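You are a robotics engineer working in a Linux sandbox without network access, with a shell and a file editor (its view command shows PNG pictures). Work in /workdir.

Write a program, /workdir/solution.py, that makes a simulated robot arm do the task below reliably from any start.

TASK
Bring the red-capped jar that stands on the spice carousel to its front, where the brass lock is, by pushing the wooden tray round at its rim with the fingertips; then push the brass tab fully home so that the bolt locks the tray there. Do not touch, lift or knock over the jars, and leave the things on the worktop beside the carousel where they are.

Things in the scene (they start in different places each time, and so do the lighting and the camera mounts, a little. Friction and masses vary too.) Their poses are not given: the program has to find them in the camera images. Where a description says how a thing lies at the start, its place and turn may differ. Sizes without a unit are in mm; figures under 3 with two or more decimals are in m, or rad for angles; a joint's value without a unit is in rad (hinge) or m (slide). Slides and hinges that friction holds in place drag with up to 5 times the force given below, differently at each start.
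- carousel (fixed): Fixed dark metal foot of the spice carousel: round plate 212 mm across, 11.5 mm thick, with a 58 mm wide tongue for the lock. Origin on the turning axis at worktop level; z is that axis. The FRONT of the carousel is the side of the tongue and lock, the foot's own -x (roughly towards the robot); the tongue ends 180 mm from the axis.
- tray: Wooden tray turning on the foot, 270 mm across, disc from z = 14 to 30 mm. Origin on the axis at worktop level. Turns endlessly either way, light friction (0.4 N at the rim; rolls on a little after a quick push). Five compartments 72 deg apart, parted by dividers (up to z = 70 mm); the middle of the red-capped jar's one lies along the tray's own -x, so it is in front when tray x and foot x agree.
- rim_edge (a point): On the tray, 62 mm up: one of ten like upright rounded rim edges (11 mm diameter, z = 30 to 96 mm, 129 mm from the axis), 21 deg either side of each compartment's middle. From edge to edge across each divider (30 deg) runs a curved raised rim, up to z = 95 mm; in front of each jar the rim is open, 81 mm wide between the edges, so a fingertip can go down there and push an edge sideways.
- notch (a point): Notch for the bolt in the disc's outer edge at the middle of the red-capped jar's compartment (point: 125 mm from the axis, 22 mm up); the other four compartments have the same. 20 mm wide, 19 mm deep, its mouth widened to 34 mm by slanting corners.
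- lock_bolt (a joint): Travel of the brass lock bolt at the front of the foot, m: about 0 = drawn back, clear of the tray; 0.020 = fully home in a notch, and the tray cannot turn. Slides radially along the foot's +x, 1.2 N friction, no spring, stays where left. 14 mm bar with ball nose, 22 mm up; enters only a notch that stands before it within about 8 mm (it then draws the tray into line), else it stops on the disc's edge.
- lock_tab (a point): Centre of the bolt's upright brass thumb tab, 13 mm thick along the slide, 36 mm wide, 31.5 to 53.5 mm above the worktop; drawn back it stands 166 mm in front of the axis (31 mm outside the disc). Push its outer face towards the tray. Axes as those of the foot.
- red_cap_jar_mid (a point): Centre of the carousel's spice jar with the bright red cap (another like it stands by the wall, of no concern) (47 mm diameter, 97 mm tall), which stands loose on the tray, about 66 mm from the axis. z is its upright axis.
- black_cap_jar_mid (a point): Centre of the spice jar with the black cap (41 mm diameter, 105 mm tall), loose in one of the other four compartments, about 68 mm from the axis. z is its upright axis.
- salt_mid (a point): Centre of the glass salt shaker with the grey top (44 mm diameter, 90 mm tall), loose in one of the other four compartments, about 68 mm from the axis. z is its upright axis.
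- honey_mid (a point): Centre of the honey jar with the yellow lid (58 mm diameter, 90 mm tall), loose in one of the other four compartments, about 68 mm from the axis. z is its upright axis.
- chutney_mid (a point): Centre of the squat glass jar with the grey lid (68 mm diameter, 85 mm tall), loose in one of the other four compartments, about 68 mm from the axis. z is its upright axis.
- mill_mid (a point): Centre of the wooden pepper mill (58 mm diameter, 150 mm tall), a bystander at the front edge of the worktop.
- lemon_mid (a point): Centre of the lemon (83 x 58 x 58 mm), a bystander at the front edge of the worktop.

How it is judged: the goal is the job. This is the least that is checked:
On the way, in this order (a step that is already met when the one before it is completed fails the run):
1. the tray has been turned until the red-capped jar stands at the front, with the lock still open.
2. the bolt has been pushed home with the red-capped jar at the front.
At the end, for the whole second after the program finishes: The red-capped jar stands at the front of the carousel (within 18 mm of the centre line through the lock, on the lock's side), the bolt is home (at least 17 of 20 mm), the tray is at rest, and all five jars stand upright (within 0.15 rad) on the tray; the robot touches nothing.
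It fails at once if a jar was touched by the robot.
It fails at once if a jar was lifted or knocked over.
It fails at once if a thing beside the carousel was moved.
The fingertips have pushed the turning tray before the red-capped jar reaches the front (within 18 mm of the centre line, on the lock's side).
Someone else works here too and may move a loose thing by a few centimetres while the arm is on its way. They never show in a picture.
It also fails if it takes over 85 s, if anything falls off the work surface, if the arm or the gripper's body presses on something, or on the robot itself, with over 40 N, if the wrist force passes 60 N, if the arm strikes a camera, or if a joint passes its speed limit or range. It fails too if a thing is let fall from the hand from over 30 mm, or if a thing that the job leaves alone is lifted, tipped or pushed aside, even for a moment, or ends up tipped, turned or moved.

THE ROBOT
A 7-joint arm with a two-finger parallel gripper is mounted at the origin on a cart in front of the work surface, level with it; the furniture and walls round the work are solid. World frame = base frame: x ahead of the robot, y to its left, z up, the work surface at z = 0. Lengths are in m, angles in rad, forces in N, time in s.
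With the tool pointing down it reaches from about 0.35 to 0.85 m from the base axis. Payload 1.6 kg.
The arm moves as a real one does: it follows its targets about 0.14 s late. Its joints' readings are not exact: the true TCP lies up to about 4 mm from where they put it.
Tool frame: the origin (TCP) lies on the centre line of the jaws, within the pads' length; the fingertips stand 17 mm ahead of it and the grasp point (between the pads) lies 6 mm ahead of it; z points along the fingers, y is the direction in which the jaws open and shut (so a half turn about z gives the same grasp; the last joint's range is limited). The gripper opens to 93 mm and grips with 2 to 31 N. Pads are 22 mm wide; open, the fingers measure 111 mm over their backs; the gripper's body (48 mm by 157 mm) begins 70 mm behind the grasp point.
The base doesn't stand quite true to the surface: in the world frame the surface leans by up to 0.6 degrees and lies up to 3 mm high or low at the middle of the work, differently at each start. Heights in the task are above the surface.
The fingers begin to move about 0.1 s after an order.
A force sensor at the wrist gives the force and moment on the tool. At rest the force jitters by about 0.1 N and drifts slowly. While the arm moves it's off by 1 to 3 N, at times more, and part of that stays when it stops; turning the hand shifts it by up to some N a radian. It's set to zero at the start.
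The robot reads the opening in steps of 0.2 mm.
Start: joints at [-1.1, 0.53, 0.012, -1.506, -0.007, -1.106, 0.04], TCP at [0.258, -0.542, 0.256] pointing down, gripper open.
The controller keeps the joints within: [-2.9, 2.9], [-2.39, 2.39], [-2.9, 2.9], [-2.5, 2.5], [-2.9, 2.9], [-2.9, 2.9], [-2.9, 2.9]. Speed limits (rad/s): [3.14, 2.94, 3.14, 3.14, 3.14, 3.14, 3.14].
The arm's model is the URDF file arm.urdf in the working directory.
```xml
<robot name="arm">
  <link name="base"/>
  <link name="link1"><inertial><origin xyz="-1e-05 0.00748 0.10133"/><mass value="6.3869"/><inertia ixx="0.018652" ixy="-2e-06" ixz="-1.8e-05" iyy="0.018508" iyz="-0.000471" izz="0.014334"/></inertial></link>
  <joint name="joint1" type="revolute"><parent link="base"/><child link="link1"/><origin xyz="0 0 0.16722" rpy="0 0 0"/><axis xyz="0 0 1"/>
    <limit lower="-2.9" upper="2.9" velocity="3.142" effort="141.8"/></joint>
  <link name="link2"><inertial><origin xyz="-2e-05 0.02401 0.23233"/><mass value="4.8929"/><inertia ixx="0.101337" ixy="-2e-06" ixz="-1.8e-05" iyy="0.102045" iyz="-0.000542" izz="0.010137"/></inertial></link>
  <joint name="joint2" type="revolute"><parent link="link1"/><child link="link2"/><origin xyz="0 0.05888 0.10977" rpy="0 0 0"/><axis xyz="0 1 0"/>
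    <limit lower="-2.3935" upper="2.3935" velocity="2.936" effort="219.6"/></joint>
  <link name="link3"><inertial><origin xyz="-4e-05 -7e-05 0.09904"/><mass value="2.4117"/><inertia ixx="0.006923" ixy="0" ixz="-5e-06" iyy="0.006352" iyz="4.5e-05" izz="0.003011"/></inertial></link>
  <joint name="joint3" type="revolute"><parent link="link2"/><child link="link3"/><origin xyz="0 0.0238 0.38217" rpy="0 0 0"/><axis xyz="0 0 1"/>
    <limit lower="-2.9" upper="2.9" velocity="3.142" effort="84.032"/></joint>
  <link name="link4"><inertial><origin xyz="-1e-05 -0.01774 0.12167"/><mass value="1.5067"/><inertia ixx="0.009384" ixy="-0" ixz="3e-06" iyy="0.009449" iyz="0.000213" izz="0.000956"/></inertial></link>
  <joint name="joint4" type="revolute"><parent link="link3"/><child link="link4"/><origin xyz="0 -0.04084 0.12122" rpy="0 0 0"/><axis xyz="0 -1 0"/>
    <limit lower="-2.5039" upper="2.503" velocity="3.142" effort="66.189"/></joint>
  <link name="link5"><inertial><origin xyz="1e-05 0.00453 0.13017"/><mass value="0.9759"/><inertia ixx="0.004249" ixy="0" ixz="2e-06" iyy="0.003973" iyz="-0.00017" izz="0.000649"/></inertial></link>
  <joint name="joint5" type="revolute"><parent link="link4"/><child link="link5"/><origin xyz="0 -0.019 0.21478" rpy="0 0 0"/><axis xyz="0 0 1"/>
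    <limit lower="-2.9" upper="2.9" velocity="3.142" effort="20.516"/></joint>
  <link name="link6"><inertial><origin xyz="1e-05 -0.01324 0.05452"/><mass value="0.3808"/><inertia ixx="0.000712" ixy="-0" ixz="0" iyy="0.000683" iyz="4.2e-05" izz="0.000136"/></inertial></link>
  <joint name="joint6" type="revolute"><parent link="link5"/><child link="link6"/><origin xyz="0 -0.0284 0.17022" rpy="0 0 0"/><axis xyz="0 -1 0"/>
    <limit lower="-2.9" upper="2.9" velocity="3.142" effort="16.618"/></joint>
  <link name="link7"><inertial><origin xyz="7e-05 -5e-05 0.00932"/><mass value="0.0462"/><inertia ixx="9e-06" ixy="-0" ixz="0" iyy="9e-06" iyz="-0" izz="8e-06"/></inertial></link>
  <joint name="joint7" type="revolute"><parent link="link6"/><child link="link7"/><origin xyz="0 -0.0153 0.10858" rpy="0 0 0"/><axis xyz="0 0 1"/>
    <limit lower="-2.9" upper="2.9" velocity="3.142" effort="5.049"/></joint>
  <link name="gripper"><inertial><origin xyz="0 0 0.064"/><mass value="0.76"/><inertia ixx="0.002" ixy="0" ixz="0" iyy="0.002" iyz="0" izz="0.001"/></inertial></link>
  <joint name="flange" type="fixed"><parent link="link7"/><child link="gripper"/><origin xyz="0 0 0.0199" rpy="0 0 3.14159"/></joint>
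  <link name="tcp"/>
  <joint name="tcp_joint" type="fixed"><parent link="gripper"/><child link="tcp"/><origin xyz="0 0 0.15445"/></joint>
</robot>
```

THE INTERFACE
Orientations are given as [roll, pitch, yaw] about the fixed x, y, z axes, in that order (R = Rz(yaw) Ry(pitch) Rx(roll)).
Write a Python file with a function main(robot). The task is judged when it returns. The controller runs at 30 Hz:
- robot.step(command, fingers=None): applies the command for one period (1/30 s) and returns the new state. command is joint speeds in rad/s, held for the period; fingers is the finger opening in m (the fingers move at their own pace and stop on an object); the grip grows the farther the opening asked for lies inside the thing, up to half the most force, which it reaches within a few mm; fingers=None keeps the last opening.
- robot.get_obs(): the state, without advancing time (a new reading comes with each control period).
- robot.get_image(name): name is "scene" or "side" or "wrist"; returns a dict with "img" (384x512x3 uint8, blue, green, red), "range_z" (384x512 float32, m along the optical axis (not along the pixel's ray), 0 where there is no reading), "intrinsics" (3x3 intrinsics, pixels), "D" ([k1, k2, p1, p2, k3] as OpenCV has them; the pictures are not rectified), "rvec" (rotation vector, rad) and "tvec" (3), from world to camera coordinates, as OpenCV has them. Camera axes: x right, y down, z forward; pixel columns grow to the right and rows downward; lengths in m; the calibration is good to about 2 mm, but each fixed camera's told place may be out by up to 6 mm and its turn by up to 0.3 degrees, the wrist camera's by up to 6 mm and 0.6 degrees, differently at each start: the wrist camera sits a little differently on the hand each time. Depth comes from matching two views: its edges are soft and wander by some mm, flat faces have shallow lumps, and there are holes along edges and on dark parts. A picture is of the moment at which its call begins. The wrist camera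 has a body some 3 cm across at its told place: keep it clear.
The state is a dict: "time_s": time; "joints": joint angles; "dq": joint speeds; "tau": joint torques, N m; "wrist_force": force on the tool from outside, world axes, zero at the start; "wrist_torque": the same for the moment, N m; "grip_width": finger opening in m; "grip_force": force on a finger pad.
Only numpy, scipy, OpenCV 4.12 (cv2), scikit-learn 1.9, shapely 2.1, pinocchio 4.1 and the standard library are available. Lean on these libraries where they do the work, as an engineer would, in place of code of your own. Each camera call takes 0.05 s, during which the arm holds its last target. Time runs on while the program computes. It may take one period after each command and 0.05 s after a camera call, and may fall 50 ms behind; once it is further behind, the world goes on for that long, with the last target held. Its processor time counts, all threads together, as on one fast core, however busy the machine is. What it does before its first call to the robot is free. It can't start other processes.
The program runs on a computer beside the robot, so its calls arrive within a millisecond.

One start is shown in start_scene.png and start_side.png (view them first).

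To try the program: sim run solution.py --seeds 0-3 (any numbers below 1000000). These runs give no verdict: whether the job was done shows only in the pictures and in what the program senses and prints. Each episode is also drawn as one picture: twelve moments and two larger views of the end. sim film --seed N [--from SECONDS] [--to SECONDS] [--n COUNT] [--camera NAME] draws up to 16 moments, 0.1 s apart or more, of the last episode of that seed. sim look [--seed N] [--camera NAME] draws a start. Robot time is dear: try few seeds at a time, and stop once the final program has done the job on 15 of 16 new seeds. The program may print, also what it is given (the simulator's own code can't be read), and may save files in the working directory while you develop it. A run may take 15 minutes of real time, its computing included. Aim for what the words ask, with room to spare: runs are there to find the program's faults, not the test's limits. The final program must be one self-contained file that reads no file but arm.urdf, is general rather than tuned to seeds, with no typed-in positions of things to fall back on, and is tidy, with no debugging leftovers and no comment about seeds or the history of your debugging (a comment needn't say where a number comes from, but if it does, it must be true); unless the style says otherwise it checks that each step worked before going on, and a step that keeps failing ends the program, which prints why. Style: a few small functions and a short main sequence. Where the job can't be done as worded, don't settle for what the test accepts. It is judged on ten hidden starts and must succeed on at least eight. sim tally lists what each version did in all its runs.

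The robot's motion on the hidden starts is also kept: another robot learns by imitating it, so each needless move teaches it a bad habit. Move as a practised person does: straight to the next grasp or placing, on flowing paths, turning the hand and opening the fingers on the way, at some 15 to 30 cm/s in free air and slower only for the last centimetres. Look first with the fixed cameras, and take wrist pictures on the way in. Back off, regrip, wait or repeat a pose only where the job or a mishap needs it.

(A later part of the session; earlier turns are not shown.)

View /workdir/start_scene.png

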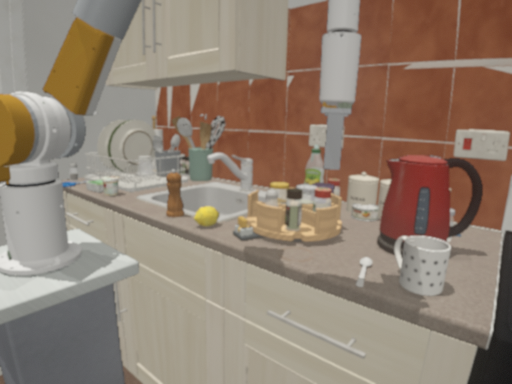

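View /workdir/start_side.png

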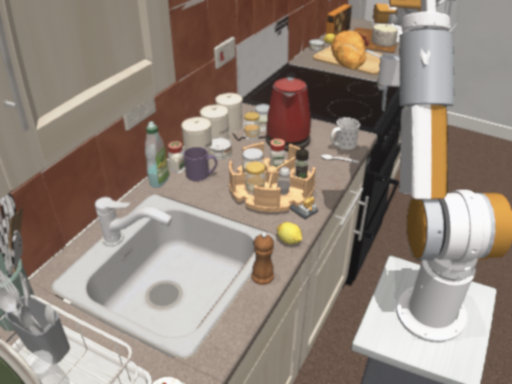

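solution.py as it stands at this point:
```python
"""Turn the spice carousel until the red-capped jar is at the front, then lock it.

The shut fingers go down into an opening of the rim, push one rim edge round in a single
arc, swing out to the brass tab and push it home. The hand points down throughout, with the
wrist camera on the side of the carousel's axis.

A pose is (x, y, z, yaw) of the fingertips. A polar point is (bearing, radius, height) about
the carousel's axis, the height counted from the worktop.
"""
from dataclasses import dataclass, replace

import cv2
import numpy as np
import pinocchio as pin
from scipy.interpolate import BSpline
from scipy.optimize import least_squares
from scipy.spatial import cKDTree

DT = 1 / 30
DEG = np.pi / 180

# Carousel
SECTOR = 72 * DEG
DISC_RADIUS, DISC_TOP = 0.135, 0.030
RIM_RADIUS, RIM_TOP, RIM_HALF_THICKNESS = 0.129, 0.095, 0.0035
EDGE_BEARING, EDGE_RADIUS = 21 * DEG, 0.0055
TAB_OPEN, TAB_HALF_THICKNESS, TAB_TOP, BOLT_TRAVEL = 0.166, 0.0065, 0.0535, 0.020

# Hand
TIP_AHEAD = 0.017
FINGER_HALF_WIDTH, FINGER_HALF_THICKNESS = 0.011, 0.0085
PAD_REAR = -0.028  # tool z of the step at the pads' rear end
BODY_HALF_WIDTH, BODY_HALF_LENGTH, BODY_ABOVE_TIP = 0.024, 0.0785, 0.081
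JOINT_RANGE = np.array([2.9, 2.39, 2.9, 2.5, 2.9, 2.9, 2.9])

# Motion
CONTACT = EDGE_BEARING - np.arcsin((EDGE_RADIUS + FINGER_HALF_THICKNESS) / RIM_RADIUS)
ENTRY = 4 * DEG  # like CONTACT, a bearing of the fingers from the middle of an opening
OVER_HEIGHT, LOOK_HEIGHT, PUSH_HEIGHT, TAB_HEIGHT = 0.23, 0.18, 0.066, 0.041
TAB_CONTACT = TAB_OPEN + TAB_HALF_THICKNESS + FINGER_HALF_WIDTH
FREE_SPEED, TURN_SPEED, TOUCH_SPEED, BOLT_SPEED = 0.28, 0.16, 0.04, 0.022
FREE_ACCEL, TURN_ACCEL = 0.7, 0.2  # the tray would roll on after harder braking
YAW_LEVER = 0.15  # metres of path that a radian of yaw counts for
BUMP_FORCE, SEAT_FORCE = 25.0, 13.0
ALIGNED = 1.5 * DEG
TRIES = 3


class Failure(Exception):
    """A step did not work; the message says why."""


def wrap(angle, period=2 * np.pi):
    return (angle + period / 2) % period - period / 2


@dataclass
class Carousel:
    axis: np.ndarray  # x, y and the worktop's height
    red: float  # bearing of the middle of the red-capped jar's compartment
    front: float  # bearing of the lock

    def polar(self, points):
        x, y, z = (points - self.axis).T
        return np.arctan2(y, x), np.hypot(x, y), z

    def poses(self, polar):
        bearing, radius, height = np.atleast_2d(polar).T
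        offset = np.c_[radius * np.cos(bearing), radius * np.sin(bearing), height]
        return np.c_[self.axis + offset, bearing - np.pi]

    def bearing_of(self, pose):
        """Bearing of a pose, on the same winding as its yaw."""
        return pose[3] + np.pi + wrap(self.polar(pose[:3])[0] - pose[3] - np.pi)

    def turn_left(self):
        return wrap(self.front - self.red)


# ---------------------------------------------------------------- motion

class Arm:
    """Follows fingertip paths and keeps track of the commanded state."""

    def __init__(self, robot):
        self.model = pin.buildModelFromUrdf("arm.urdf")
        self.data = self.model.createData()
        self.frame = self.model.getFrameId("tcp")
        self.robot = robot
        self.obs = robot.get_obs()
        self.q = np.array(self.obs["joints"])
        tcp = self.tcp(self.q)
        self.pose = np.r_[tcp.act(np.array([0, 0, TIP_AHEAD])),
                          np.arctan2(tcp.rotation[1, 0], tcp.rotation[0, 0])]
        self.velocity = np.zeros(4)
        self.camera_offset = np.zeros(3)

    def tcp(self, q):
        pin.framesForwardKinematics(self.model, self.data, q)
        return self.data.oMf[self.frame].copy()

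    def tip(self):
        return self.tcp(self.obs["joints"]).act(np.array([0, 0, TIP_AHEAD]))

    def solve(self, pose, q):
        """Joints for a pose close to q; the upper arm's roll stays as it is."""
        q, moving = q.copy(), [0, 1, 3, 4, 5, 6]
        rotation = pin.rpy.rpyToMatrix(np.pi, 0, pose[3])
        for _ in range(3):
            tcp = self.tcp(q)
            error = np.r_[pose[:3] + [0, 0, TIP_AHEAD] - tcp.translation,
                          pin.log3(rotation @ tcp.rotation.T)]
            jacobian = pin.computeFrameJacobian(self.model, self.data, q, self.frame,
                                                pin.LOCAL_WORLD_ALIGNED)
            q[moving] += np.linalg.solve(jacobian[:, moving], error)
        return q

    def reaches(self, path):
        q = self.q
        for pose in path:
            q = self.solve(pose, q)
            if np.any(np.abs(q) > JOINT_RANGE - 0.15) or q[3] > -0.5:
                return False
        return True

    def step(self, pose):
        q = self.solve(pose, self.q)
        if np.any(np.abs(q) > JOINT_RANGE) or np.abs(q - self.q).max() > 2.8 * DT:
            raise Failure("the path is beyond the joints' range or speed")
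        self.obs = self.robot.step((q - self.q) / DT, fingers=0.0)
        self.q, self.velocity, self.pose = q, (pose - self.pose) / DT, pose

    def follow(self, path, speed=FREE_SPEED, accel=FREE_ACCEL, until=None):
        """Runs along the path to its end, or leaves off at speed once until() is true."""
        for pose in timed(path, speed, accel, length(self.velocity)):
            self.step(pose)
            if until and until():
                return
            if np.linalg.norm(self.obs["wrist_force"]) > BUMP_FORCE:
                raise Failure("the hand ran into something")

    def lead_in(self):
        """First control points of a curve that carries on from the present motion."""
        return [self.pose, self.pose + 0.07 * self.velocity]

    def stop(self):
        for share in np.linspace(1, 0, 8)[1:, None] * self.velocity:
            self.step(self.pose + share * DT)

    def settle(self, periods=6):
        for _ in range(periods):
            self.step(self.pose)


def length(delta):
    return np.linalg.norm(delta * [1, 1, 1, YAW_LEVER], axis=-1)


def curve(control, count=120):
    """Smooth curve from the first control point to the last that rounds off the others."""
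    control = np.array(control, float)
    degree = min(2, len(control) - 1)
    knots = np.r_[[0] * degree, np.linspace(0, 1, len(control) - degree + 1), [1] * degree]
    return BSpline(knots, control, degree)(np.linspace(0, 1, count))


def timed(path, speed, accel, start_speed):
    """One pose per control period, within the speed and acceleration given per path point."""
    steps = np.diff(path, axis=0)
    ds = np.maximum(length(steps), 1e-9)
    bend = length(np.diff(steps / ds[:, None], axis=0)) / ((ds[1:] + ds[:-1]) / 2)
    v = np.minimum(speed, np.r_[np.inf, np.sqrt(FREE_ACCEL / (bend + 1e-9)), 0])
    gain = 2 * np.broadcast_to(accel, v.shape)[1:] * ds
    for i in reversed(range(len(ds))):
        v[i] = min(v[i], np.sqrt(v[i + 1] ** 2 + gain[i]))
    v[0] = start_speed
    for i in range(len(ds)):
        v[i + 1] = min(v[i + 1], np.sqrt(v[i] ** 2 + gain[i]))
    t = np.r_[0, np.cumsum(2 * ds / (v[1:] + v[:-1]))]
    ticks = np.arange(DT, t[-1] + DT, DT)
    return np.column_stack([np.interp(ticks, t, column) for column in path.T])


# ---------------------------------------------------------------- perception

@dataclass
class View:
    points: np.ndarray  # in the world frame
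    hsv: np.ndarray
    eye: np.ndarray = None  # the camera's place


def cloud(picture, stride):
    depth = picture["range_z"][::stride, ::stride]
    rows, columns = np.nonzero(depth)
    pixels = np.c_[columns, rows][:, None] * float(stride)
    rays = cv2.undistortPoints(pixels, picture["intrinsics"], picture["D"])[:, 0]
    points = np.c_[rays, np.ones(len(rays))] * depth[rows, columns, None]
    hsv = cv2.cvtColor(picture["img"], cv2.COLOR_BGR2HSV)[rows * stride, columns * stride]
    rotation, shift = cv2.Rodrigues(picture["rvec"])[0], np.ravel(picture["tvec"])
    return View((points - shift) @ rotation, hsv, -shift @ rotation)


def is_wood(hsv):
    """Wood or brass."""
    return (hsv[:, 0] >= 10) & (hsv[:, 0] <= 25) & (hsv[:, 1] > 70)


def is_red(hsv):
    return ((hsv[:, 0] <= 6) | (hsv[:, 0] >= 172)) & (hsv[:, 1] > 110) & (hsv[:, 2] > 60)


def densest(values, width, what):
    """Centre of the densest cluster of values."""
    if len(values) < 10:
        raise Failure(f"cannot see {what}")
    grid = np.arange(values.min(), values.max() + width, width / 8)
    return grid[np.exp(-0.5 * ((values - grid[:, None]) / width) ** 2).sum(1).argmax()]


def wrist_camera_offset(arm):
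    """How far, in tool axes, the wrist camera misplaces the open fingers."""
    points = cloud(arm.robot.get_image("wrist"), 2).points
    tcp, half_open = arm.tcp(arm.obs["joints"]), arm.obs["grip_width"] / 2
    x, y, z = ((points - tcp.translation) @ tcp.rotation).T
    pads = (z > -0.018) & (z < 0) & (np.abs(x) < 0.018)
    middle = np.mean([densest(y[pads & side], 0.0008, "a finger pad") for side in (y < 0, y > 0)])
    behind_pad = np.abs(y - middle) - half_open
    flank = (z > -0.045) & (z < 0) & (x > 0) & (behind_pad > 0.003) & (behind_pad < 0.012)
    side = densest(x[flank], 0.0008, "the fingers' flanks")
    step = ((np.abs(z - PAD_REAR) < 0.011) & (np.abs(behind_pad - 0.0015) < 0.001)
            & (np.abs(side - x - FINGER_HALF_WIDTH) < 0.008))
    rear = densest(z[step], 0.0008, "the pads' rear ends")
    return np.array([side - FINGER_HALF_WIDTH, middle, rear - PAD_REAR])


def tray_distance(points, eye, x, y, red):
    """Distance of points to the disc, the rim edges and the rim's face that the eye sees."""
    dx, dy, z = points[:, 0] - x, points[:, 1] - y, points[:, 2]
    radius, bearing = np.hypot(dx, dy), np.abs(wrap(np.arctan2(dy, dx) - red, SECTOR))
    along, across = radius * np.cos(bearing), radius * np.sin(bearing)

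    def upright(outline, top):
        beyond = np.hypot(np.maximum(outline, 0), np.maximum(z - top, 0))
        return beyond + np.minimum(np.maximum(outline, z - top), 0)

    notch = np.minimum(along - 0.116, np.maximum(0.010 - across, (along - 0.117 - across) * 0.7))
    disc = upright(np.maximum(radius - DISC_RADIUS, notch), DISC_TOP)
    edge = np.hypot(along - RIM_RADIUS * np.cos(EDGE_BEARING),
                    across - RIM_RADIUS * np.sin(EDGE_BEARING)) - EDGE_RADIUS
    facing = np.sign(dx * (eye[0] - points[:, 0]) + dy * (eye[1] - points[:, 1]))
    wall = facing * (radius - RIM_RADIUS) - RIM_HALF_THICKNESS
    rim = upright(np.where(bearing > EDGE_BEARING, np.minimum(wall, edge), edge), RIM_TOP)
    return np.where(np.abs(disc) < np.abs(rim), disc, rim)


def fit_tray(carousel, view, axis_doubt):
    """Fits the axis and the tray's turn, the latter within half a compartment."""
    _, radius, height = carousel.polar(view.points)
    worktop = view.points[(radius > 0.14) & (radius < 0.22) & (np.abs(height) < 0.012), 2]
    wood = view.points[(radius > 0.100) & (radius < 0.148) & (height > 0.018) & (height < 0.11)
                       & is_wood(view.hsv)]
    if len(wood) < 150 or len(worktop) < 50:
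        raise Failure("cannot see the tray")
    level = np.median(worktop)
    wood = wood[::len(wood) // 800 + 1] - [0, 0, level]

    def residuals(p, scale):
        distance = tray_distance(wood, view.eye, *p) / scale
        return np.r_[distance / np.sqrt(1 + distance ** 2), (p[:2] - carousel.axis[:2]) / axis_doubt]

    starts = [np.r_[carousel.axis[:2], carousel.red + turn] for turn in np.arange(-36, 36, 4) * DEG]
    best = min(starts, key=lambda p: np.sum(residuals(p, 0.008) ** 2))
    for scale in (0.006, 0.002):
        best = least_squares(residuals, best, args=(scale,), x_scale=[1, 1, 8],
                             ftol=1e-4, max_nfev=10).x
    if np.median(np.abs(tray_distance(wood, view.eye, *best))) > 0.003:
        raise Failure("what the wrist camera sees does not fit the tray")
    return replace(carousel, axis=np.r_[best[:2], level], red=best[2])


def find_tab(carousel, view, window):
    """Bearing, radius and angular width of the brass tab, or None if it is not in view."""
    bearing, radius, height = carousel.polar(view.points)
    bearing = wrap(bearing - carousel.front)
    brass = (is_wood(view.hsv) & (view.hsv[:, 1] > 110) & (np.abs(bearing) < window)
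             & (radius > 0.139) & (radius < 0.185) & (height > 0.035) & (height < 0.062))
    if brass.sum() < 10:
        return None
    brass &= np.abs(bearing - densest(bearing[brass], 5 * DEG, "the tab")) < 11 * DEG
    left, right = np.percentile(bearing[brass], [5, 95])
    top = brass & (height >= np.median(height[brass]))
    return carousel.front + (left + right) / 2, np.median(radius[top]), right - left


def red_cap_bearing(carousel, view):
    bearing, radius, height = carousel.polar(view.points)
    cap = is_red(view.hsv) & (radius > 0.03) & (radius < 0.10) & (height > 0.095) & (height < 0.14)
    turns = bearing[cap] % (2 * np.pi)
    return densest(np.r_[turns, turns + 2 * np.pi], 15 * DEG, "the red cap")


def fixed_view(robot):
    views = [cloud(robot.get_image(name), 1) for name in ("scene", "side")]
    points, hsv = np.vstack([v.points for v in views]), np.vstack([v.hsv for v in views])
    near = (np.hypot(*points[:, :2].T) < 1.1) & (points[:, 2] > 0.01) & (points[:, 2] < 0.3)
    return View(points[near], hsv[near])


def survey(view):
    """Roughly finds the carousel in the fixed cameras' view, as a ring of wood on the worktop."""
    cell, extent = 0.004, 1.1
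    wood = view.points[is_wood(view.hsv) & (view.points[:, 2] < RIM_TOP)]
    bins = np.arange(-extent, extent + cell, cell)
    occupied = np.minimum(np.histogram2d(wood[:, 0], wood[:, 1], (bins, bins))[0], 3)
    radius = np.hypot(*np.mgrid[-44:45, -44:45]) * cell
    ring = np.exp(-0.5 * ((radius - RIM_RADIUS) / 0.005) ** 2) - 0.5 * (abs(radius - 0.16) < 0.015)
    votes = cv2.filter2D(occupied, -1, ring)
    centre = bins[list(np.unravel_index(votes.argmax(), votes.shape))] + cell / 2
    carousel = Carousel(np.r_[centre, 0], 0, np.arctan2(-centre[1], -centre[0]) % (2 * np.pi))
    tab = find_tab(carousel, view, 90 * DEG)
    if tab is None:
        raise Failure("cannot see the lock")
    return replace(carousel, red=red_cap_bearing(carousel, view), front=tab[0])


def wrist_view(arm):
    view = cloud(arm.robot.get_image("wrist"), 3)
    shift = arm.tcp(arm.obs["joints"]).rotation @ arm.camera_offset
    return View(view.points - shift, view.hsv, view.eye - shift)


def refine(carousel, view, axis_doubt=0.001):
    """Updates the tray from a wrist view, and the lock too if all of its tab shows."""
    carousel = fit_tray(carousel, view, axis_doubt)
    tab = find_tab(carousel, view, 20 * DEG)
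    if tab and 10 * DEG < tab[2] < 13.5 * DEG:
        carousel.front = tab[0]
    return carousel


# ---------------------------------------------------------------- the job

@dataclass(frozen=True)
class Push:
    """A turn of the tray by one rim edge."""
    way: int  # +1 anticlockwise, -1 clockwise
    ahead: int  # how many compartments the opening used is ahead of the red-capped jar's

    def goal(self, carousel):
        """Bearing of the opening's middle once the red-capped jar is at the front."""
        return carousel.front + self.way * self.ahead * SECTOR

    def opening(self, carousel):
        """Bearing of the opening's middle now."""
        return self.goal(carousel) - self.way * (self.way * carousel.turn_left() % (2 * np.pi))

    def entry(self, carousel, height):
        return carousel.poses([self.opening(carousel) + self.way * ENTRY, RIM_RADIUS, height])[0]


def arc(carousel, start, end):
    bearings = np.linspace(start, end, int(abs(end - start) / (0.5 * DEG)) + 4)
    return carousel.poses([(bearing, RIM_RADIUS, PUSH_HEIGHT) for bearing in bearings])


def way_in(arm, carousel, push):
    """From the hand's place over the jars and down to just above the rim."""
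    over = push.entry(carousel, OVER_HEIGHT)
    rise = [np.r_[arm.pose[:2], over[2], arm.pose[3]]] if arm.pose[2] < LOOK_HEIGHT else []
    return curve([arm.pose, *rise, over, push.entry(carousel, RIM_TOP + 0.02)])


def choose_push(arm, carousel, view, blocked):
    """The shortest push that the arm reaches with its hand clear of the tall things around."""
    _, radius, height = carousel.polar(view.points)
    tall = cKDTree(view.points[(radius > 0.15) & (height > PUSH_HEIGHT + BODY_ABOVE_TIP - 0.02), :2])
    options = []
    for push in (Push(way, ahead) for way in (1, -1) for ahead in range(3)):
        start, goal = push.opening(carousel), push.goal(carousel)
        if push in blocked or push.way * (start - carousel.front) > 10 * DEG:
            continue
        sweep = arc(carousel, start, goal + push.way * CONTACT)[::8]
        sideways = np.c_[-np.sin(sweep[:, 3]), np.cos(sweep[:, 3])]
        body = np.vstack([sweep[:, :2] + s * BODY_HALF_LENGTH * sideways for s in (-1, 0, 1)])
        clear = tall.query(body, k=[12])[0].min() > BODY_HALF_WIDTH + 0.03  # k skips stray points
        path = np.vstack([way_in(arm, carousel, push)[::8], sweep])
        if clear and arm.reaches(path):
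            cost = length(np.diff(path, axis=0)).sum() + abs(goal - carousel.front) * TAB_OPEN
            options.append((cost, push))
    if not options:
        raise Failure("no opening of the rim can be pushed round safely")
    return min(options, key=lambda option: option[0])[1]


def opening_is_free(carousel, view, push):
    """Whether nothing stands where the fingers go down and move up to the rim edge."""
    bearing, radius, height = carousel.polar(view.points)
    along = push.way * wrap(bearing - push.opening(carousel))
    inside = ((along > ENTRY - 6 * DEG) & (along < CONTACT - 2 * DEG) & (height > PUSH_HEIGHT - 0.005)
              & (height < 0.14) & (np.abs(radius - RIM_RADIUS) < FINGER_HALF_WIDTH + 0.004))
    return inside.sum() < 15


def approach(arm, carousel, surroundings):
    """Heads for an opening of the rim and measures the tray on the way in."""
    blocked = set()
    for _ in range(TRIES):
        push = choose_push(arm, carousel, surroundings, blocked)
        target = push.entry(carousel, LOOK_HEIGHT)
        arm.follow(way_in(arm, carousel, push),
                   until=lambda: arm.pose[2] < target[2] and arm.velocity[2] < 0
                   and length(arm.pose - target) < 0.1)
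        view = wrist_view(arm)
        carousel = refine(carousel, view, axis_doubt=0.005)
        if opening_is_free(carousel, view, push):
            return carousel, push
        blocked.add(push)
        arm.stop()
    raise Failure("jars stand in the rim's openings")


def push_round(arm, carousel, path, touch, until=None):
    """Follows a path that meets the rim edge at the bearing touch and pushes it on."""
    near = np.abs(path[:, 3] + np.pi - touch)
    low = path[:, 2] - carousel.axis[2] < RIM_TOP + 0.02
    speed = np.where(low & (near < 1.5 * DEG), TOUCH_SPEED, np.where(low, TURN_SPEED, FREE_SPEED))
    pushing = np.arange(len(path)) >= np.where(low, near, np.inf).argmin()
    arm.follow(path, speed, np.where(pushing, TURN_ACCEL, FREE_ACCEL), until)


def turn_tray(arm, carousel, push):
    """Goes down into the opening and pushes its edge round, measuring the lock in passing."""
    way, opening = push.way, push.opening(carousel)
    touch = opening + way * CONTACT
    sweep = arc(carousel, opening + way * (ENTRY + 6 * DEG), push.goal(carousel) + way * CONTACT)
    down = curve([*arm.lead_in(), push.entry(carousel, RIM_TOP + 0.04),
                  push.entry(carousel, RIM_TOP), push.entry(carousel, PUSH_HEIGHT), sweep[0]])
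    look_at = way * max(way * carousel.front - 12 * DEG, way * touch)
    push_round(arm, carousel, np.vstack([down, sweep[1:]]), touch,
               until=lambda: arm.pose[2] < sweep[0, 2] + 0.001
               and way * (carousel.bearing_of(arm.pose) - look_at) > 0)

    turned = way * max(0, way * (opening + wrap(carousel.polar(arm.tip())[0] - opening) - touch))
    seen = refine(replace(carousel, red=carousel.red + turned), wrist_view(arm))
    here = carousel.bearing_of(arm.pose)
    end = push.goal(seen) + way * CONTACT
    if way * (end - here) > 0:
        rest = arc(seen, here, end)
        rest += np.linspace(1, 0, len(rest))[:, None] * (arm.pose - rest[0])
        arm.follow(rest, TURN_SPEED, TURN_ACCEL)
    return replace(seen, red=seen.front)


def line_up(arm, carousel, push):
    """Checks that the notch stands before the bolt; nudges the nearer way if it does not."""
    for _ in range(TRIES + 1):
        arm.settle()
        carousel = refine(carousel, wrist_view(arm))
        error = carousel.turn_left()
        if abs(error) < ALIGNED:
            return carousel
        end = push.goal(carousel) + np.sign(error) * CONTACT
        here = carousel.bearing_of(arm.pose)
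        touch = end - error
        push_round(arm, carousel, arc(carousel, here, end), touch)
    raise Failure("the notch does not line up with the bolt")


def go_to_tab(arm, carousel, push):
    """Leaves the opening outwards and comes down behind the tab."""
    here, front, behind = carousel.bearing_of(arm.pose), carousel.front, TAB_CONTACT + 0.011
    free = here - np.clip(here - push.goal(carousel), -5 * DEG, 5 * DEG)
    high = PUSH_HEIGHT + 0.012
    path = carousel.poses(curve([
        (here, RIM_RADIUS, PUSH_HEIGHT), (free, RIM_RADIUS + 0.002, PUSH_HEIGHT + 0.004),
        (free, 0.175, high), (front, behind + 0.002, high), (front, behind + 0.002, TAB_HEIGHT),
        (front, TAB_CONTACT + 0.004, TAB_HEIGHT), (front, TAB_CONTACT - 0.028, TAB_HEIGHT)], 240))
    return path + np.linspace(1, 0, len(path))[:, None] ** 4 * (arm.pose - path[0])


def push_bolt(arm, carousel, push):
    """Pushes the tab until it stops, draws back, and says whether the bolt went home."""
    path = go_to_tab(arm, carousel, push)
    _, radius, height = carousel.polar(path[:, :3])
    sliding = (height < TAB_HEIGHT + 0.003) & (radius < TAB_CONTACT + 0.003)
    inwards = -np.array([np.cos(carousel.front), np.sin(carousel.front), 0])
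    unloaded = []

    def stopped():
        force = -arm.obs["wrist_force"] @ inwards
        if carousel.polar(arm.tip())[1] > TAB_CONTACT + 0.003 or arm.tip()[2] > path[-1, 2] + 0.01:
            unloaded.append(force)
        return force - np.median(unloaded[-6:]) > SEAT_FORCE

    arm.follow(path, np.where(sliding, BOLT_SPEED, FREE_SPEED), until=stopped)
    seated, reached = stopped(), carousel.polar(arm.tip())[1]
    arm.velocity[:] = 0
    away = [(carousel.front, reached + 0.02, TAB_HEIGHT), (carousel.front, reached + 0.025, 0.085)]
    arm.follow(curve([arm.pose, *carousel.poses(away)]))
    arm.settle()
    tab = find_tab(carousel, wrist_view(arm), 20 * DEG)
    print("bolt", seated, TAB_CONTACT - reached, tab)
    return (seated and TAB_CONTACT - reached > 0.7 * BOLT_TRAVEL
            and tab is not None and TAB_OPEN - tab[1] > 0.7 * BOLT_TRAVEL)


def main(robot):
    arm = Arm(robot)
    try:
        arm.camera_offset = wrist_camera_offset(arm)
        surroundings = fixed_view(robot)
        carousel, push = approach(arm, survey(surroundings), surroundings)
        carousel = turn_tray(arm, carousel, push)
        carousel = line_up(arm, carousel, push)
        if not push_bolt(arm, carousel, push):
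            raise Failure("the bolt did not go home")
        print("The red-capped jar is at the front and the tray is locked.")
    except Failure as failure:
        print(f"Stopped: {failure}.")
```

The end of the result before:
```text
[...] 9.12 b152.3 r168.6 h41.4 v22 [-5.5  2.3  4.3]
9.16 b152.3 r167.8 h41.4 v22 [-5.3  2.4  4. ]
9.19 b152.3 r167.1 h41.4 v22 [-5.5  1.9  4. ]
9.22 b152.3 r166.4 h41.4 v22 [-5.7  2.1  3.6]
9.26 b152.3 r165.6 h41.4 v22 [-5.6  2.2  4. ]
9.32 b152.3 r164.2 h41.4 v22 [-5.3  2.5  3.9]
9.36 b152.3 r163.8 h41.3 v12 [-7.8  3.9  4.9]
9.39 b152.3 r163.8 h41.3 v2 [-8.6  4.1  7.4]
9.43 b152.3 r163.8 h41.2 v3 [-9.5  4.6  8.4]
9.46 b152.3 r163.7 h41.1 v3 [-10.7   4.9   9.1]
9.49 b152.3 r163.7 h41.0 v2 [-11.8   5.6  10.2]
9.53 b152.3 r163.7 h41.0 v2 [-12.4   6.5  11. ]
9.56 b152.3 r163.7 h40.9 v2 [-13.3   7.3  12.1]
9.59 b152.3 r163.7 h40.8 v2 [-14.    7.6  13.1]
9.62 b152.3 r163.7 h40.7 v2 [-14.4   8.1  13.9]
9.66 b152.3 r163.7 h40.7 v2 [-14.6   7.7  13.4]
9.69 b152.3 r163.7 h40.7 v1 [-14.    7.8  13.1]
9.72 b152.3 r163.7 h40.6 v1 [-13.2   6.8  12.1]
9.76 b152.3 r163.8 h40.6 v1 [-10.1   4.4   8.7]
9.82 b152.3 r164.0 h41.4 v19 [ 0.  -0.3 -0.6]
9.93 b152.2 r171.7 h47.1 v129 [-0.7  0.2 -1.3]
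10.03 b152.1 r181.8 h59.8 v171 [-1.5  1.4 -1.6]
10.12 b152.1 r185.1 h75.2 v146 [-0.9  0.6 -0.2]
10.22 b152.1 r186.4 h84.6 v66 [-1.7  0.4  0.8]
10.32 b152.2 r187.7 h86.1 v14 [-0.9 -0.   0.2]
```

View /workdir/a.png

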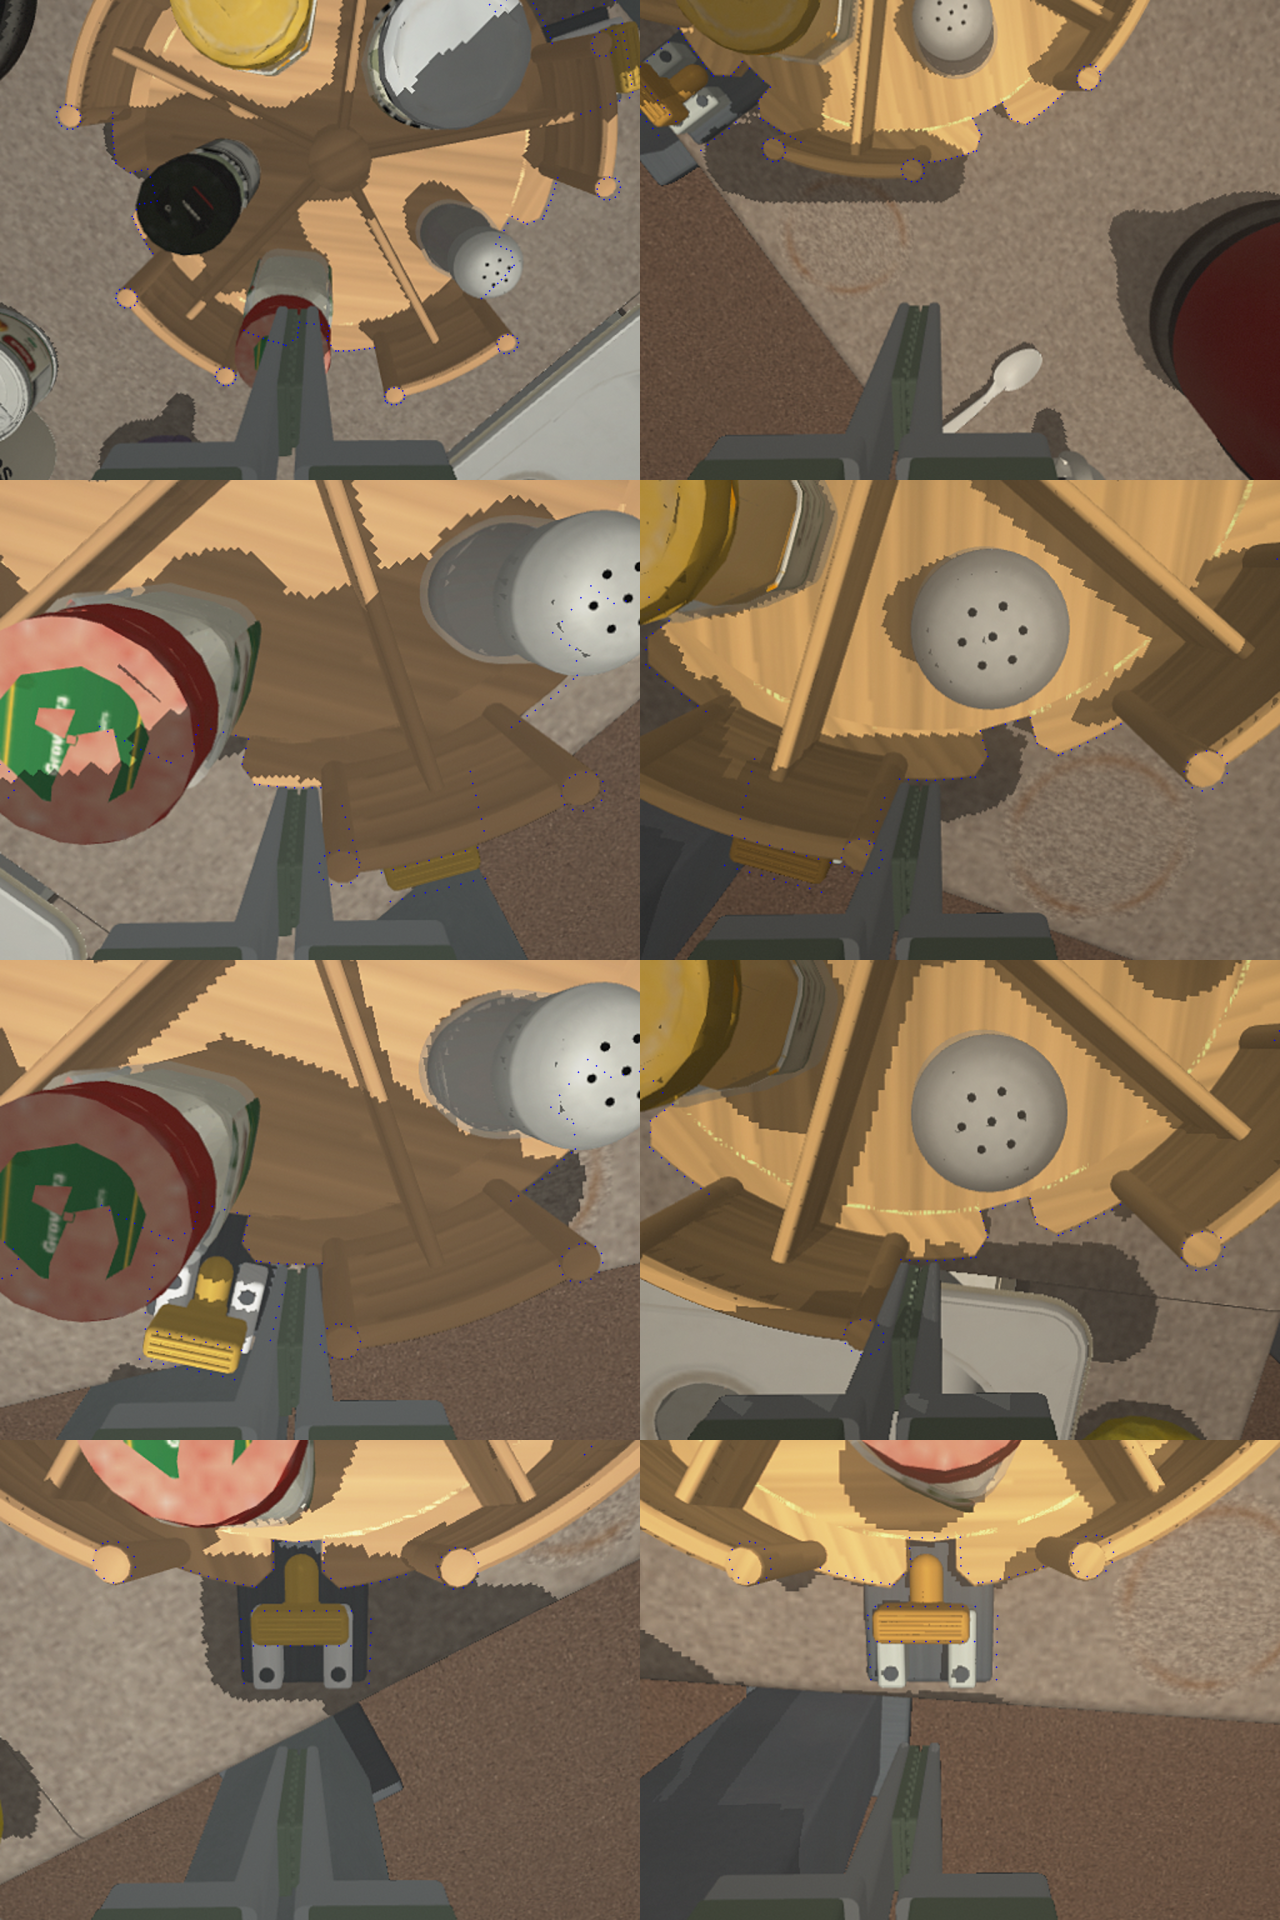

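```bash
cd /workdir; python - <<'E'
s=open('solution.py').read()
def rep(a,b):
    global s
    assert s.count(a)==1,(a,s.count(a));s=s.replace(a,b)
rep("FINGER_HALF_WIDTH, FINGER_HALF_THICKNESS = 0.011, 0.0085","FINGER_HALF_WIDTH = 0.011")
rep("TAB_OPEN, TAB_HALF_THICKNESS, TAB_TOP, BOLT_TRAVEL = 0.166, 0.0065, 0.0535, 0.020","TAB_OPEN, TAB_HALF_THICKNESS, BOLT_TRAVEL = 0.166, 0.0065, 0.020")
a=s.index("# Motion");b=s.index("ALIGNED")
s=s[:a]+'''# Motion
ENTRY = 4 * DEG  # the fingers go down this far from the middle of an opening of the rim
CONTACT = 15.5 * DEG  # and meet its edge this far from the middle
OVER_HEIGHT, LOOK_HEIGHT, PUSH_HEIGHT, TAB_HEIGHT = 0.23, 0.18, 0.066, 0.041
TAB_CONTACT = TAB_OPEN + TAB_HALF_THICKNESS + FINGER_HALF_WIDTH
YAW_LEVER = 0.1  # metres of path that a radian of yaw counts for
FREE_SPEED, TURN_SPEED, TOUCH_SPEED, BOLT_SPEED = 0.29, 0.21, 0.055, 0.033
FREE_ACCEL, TURN_ACCEL = 0.8, 0.3  # the tray is braked gently so that it does not roll on
BUMP_FORCE, SEAT_FORCE = 30.0, 11.0
'''+s[b:]
rep("def settle(self, periods=6):","def settle(self, periods):")
rep('''def cloud(picture, stride):
    depth = picture["range_z"][::stride, ::stride]
    rows, columns = np.nonzero(depth)
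    pixels = np.c_[columns, rows][:, None] * float(stride)
''','''def cloud(picture, stride, colour=None):
    """The points of every stride-th pixel, optionally only those of one colour."""
    depth = picture["range_z"][::stride, ::stride]
    hsv = cv2.cvtColor(picture["img"], cv2.COLOR_BGR2HSV)[::stride, ::stride]
    rows, columns = np.nonzero((depth > 0) & (colour(hsv) if colour else True))
    if len(rows) == 0:
        raise Failure("a camera shows nothing of use")
    pixels = np.c_[columns, rows][:, None] * float(stride)
''')
rep('''    hsv = cv2.cvtColor(picture["img"], cv2.COLOR_BGR2HSV)[rows * stride, columns * stride]\n''','')
rep("@ rotation, hsv, -shift","@ rotation, hsv[rows, columns], -shift")
rep("    return ((hsv[:, 0] <= 6) | (hsv[:, 0] >= 172)) & (hsv[:, 1] > 110) & (hsv[:, 2] > 60)",
"    return ((hsv[..., 0] <= 6) | (hsv[..., 0] >= 172)) & (hsv[..., 1] > 110) & (hsv[..., 2] > 60)")
rep("(hsv[:, 0] >= 10) & (hsv[:, 0] <= 25) & (hsv[:, 1] > 70)","(hsv[..., 0] >= 10) & (hsv[..., 0] <= 25) & (hsv[..., 1] > 70)")
rep('''def fixed_view(robot):
    views = [cloud(robot.get_image(name), 1) for''','''def fixed_view(robot, colour=None):
    views = [cloud(robot.get_image(name), 1, colour) for''')
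a=s.index("def choose_push");b=s.index("def opening_is_free")
s=s[:a]+'''def way_to_tab(carousel, push, start):
    """From the bearing start out of the opening, down behind the tab and on through its travel."""
    free = start - np.clip(start - push.goal(carousel), -5 * DEG, 5 * DEG)
    front, behind, high = carousel.front, TAB_CONTACT + 0.013, PUSH_HEIGHT + 0.012
    return carousel.poses(curve([
        (start, RIM_RADIUS, PUSH_HEIGHT), (free, RIM_RADIUS + 0.002, PUSH_HEIGHT + 0.004),
        (free, 0.175, high), (front, behind, high), (front, behind, TAB_HEIGHT),
        (front, TAB_CONTACT + 0.004, TAB_HEIGHT),
        (front, TAB_CONTACT - BOLT_TRAVEL - 0.014, TAB_HEIGHT)], 240))


def clearance(path, tall):
    """Least distance in plan from the gripper's body to the tall things, stray points aside."""
    low = path[path[:, 2] < LOOK_HEIGHT]
    sideways = BODY_HALF_LENGTH * np.c_[-np.sin(low[:, 3]), np.cos(low[:, 3])]
    body = np.vstack([low[:, :2] + share * sideways for share in (-1, 0, 1)])
    return tall.query(body, k=[12], distance_upper_bound=0.1)[0].min() - BODY_HALF_WIDTH


def choose_push(arm, carousel, view, blocked):
    """The shortest push that comes by the lock, within reach and clear of the things around."""
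    _, radius, height = carousel.polar(view.points)
    tall = cKDTree(view.points[(radius > 0.15) & (height > PUSH_HEIGHT + BODY_ABOVE_TIP - 0.02), :2])
    options = []
    for push in {Push(way, ahead) for way in (1, -1) for ahead in range(3)} - blocked:
        start, end = push.opening(carousel), push.end(carousel)
        if push.way * (start - carousel.front) < 10 * DEG:
            spare = push.way * 15 * DEG  # the opening's bearing is known only roughly as yet
            path = np.vstack([way_in(arm, carousel, push), arc(carousel, start - spare, end),
                              way_to_tab(carousel, push, end)])[::10]
            options.append((length(np.diff(path, axis=0)).sum(), push, path))
    for _, push, path in sorted(options, key=lambda option: option[0]):
        if clearance(path, tall) > 0.025 and arm.reaches(path):
            return push
    raise Failure("no opening of the rim can be pushed round safely")


'''+s[b:]
rep('''    def opening(self''','''    def end(self, carousel):
        """Bearing of the fingers then."""
        return self.goal(carousel) + self.way * CONTACT

    def opening(self''')
rep('''def arc(''','''def starting_at(pose, path):
    """The path with its first part bent over to begin at the pose."""
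    return path + np.linspace(1, 0, len(path))[:, None] ** 2 * (pose - path[0])


def arc(''')
a=s.index("def turn_tray")
s=s[:a]+'''def turn_tray(arm, carousel, push):
    """Goes down into the opening and pushes its edge round, measuring the lock in passing."""
    way, opening = push.way, push.opening(carousel)
    touch = opening + way * CONTACT
    sweep = arc(carousel, opening + way * (ENTRY + 6 * DEG), push.end(carousel))
    down = curve([*arm.lead_in(), push.entry(carousel, RIM_TOP + 0.04),
                  push.entry(carousel, RIM_TOP), push.entry(carousel, PUSH_HEIGHT), sweep[0]])
    # The tab shows best through the opening; a push that ends there looks over the rim instead.
    look_at = carousel.front + way * (24 * DEG if push.ahead else -12 * DEG)
    push_round(arm, carousel, np.vstack([down, sweep[1:]]), touch,
               until=lambda: arm.pose[2] < sweep[0, 2] + 0.001
               and way * (carousel.bearing_of(arm.pose) - look_at) > 0)

    turned = way * max(0, way * (carousel.bearing_of(arm.actual_pose()) - touch))
    carousel = refine(replace(carousel, red=carousel.red + turned), wrist_view(arm))
    here, end = carousel.bearing_of(arm.pose), push.end(carousel)
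    if way * (end - here) > 0:
        arm.follow(starting_at(arm.pose, arc(carousel, here, end)), TURN_SPEED, TURN_ACCEL)
    return replace(carousel, red=carousel.front)


def line_up(arm, carousel, push):
    """Checks that the red-capped jar's notch stands before the bolt, and nudges it there if not."""
    cap = red_cap_bearing(carousel, fixed_view(arm.robot, is_red))
    if abs(wrap(cap - carousel.front)) > SECTOR / 2:
        raise Failure("the red-capped jar has not come to the front")
    for nudges in range(TRIES + 1):
        arm.settle(5 if nudges else 1)
        carousel = refine(carousel, wrist_view(arm))
        error = carousel.turn_left()
        if abs(error) < ALIGNED:
            return carousel
        if nudges < TRIES:
            end = push.goal(carousel) + np.sign(error) * CONTACT
            path = starting_at(arm.pose, arc(carousel, carousel.bearing_of(arm.pose), end))
            push_round(arm, carousel, path, touch=end - error)
            carousel = replace(carousel, red=carousel.front)
    raise Failure("the notch does not line up with the bolt")


def push_bolt(arm, carousel, push):
    """Pushes the tab until it stops, draws back, and says whether the bolt went home."""
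    path = starting_at(arm.pose, way_to_tab(carousel, push, carousel.bearing_of(arm.pose)))
    outwards = np.array([np.cos(carousel.front), np.sin(carousel.front), 0])
    unloaded = [arm.obs["wrist_force"] @ outwards]

    def at_tab(points):
        _, radius, height = carousel.polar(points)
        return (height < TAB_HEIGHT + 0.005) & (radius < TAB_CONTACT + 0.003)

    def stopped():
        force = arm.obs["wrist_force"] @ outwards
        if not at_tab(arm.actual_pose()[:3]):
            unloaded.append(force)
        return force - np.median(unloaded[-8:]) > SEAT_FORCE

    arm.follow(path, np.where(at_tab(path[:, :3]), BOLT_SPEED, FREE_SPEED), until=stopped)
    seated, radius = stopped(), carousel.polar(arm.actual_pose()[:3])[1]
    arm.velocity[:] = 0
    away = [(carousel.front, radius + 0.02, TAB_HEIGHT), (carousel.front, radius + 0.025, 0.085)]
    arm.follow(curve([arm.pose, *carousel.poses(away)]))
    arm.settle(3)
    tab = find_tab(carousel, wrist_view(arm), 20 * DEG)
    if tab is None:
        raise Failure("cannot see the tab")
    felt, seen = TAB_CONTACT - radius, TAB_OPEN - tab.radius
    print(f"Bolt travel: {1000 * felt:.0f} mm by touch, {1000 * seen:.0f} mm by sight.")
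    return seated and min(felt, seen) > 0.75 * BOLT_TRAVEL


def back_into_opening(arm, carousel):
    """From above the tab into the opening at the front, ready for another nudge."""
    carousel = refine(carousel, wrist_view(arm))
    middle = carousel.front - carousel.turn_left()
    inside = [(middle, RIM_RADIUS, 0.085), (middle, RIM_RADIUS, PUSH_HEIGHT)]
    arm.follow(curve([arm.pose, *carousel.poses(inside)]), TURN_SPEED)
    return carousel, Push(way=1, ahead=0)


def lock(arm, carousel, push):
    for attempt in range(TRIES):
        if attempt:
            carousel, push = back_into_opening(arm, carousel)
        carousel = line_up(arm, carousel, push)
        if push_bolt(arm, carousel, push):
            return
    raise Failure("the bolt does not go home")


def main(robot):
    arm = Arm(robot)
    try:
        arm.camera_offset = wrist_camera_offset(arm)
        surroundings = fixed_view(robot)
        carousel, push = approach(arm, survey(surroundings), surroundings)
        carousel = turn_tray(arm, carousel, push)
        lock(arm, carousel, push)
        print("The red-capped jar is at the front and the tray is locked.")
    except Failure as failure:
        print(f"Stopped: {failure}.")
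'''
rep('''    def tip(self):
        return self.tcp(self.obs["joints"]).act(np.array([0, 0, TIP_AHEAD]))
''','''    def actual_pose(self):
        """The pose by the joints' readings, which trails the commanded one."""
        tcp = self.tcp(self.obs["joints"])
        yaw = np.arctan2(tcp.rotation[1, 0], tcp.rotation[0, 0])
        return np.r_[tcp.act(np.array([0, 0, TIP_AHEAD])), self.pose[3] + wrap(yaw - self.pose[3])]
''')
a=s.index("        tcp = self.tcp(self.q)");b=s.index("        self.camera_offset =")
s=s[:a]+"        self.pose, self.velocity = np.zeros(4), np.zeros(4)\n        self.pose = self.actual_pose()\n"+s[b:]
rep('"""Bearing, radius and angular width of the brass tab, or None if it is not in view."""','"""The brass tab within the window of bearings about the front, or None if it is not in view."""')
rep("return carousel.front + (left + right) / 2, np.median(radius[top]), right - left","return Tab(carousel.front + (left + right) / 2, np.median(radius[top]), right - left)")
rep("front=tab[0])","front=tab.bearing)");rep("10 * DEG < tab[2] <","10 * DEG < tab.span <");rep("front = tab[0]","front = tab.bearing")
rep("from dataclasses","from collections import namedtuple\nfrom dataclasses")
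rep('''@dataclass
class View:
    points: np.ndarray  # in the world frame
    hsv: np.ndarray
    eye: np.ndarray = None  # the camera's place
''','''View = namedtuple("View", "points hsv eye", defaults=[None])  # points and camera in the world
Tab = namedtuple("Tab", "bearing radius span")
''')
open('solution.py','w').write(s)
E
sed -i 's/a.tip()/a.actual_pose()[:3]/' an.py; sed -i 's/V.points-=w/V.points[:]-=w/' t1.py; OMP_NUM_THREADS=1 python t1.py | grep -v '^  '; cat solution.py dbg_tail.py > dbg.py; sim run dbg.py --seeds 2-5
```

```text
0 [-0.0037  0.0021 -0.002 ] [ 0.546 -0.33   0.   ] 25.26406354049879 153.89316714146491 Push(way=1, ahead=0) 25.26406354049882 153.89316714146491 0.43520227700000014
1 [-0.0028 -0.0038 -0.0011] [ 0.55  -0.254  0.   ] 342.16218993534136 184.74935209825782 Push(way=-1, ahead=1) 270.16218993534136 112.7493520982578 0.416218819
2 [-0.0046  0.0009  0.0007] [ 0.558 -0.254  0.   ] 206.32998758587004 153.7282008997135 Push(way=-1, ahead=0) 206.32998758587004 153.7282008997135 0.28388525399999986
3 [ 0.      0.0004 -0.0028] [ 0.586 -0.31   0.   ] 238.2006103464278 171.29095173701563 Push(way=-1, ahead=0) 238.2006103464278 171.29095173701563 0.2896670619999999
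4 [0.0006 0.0003 0.0045] [ 0.562 -0.298  0.   ] 231.63174421898114 155.545915791732 Push(way=-1, ahead=0) 231.63174421898114 155.545915791732 0.3083721540000002
5 [0.0039 0.0018 0.002 ] [ 0.554 -0.342  0.   ] 199.17522603529062 160.35057033302775 Push(way=-1, ahead=0) 199.17522603529065 160.35057033302775 0.26305833300000003
seed 2: ran (3.11 s, 0.11 s of it while the program computed)
  peaks (forces smoothed over 0.04 s; joint_speed as a share of its limit): {'wrist_N': 1.01, 'joint_speed': 0.27}
  printed:
    off [-4.6  1.   0.5]
    survey [ 0.554 -0.254  0.   ] 153.8 Push(way=-1, ahead=0) from 204 to 154
    fit t=1.52 [ 5.644e+02 -2.535e+02  1.000e-01] red 210.60 (was 204.46) front 155.51 left -55.09 [155.5 160.4  11.7]
    Stopped: no opening of the rim can be pushed round safely.
    rec 8910d8
seed 3: ran (8.72 s, 0.11 s of it while the program computed)
  peaks (forces smoothed over 0.04 s; joint_speed as a share of its limit): {'wrist_N': 21.71, 'joint_speed': 0.48}
  printed:
    off [ 0.1  0.4 -2.7]
    survey [ 0.586 -0.31   0.   ] 171.3 Push(way=-1, ahead=0) from 238 to 171
    fit t=1.56 [ 587.1 -311.    -1.8] red 256.50 (was 238.06) front 172.54 left -83.96 [172.5 163.1  11.1]
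    fit t=3.71 [ 587.4 -311.    -2.3] red 208.93 (was 209.26) front 172.07 left -36.86 [172.1 163.3  10.7]
    fit t=4.62 [ 588.2 -311.1   -2.4] red 171.89 (was 172.07) front 171.86 left -0.03 [171.9 162.3  10.9]
    Bolt travel: 20 mm by touch, 20 mm by sight.
    The red-capped jar is at the front and the tray is locked.
    rec 987554
seed 4: ran (8.67 s, 0.12 s of it while the program computed)
  peaks (forces smoothed over 0.04 s; joint_speed as a share of its limit): {'wrist_N': 21.13, 'joint_speed': 0.5}
  printed:
    off [0.7 0.3 4.5]
    survey [ 0.562 -0.298  0.   ] 156.1 Push(way=-1, ahead=0) from 231 to 156
    fit t=1.51 [ 564.8 -299.3    5.6] red 243.82 (was 231.01) front 156.13 left -87.69 [158.6 161.1   5.6]
    fit t=3.66 [ 566.3 -299.6    5.7] red 191.79 (was 192.20) front 155.29 left -36.50 [155.3 164.   10.9]
    fit t=4.58 [ 567.3 -299.8    5.3] red 155.51 (was 155.29) front 154.92 left -0.59 [154.9 163.7  10.9]
    Bolt travel: 20 mm by touch, 20 mm by sight.
    The red-capped jar is at the front and the tray is locked.
    rec bf4dd7
seed 5: ran (2.89 s, 0.09 s of it while the program computed)
  peaks (forces smoothed over 0.04 s; joint_speed as a share of its limit): {'wrist_N': 0.98, 'joint_speed': 0.33}
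  printed:
    off [4.  1.8 1.7]
    survey [ 0.554 -0.342  0.   ] 161.3 Push(way=-1, ahead=0) from 199 to 161
    fit t=1.31 [ 5.558e+02 -3.360e+02 -3.000e-01] red 214.55 (was 199.26) front 162.35 left -52.20 [162.3 160.4  12. ]
    Stopped: no opening of the rim can be pushed round safely.
    rec 0dd3c0
seed 2 drawn, picture: /workdir/pics/film_14_2.png
seed 3 drawn, picture: /workdir/pics/film_14_3.png
seed 4 drawn, picture: /workdir/pics/film_14_4.png
seed 5 drawn, picture: /workdir/pics/film_14_5.png
4 run
```

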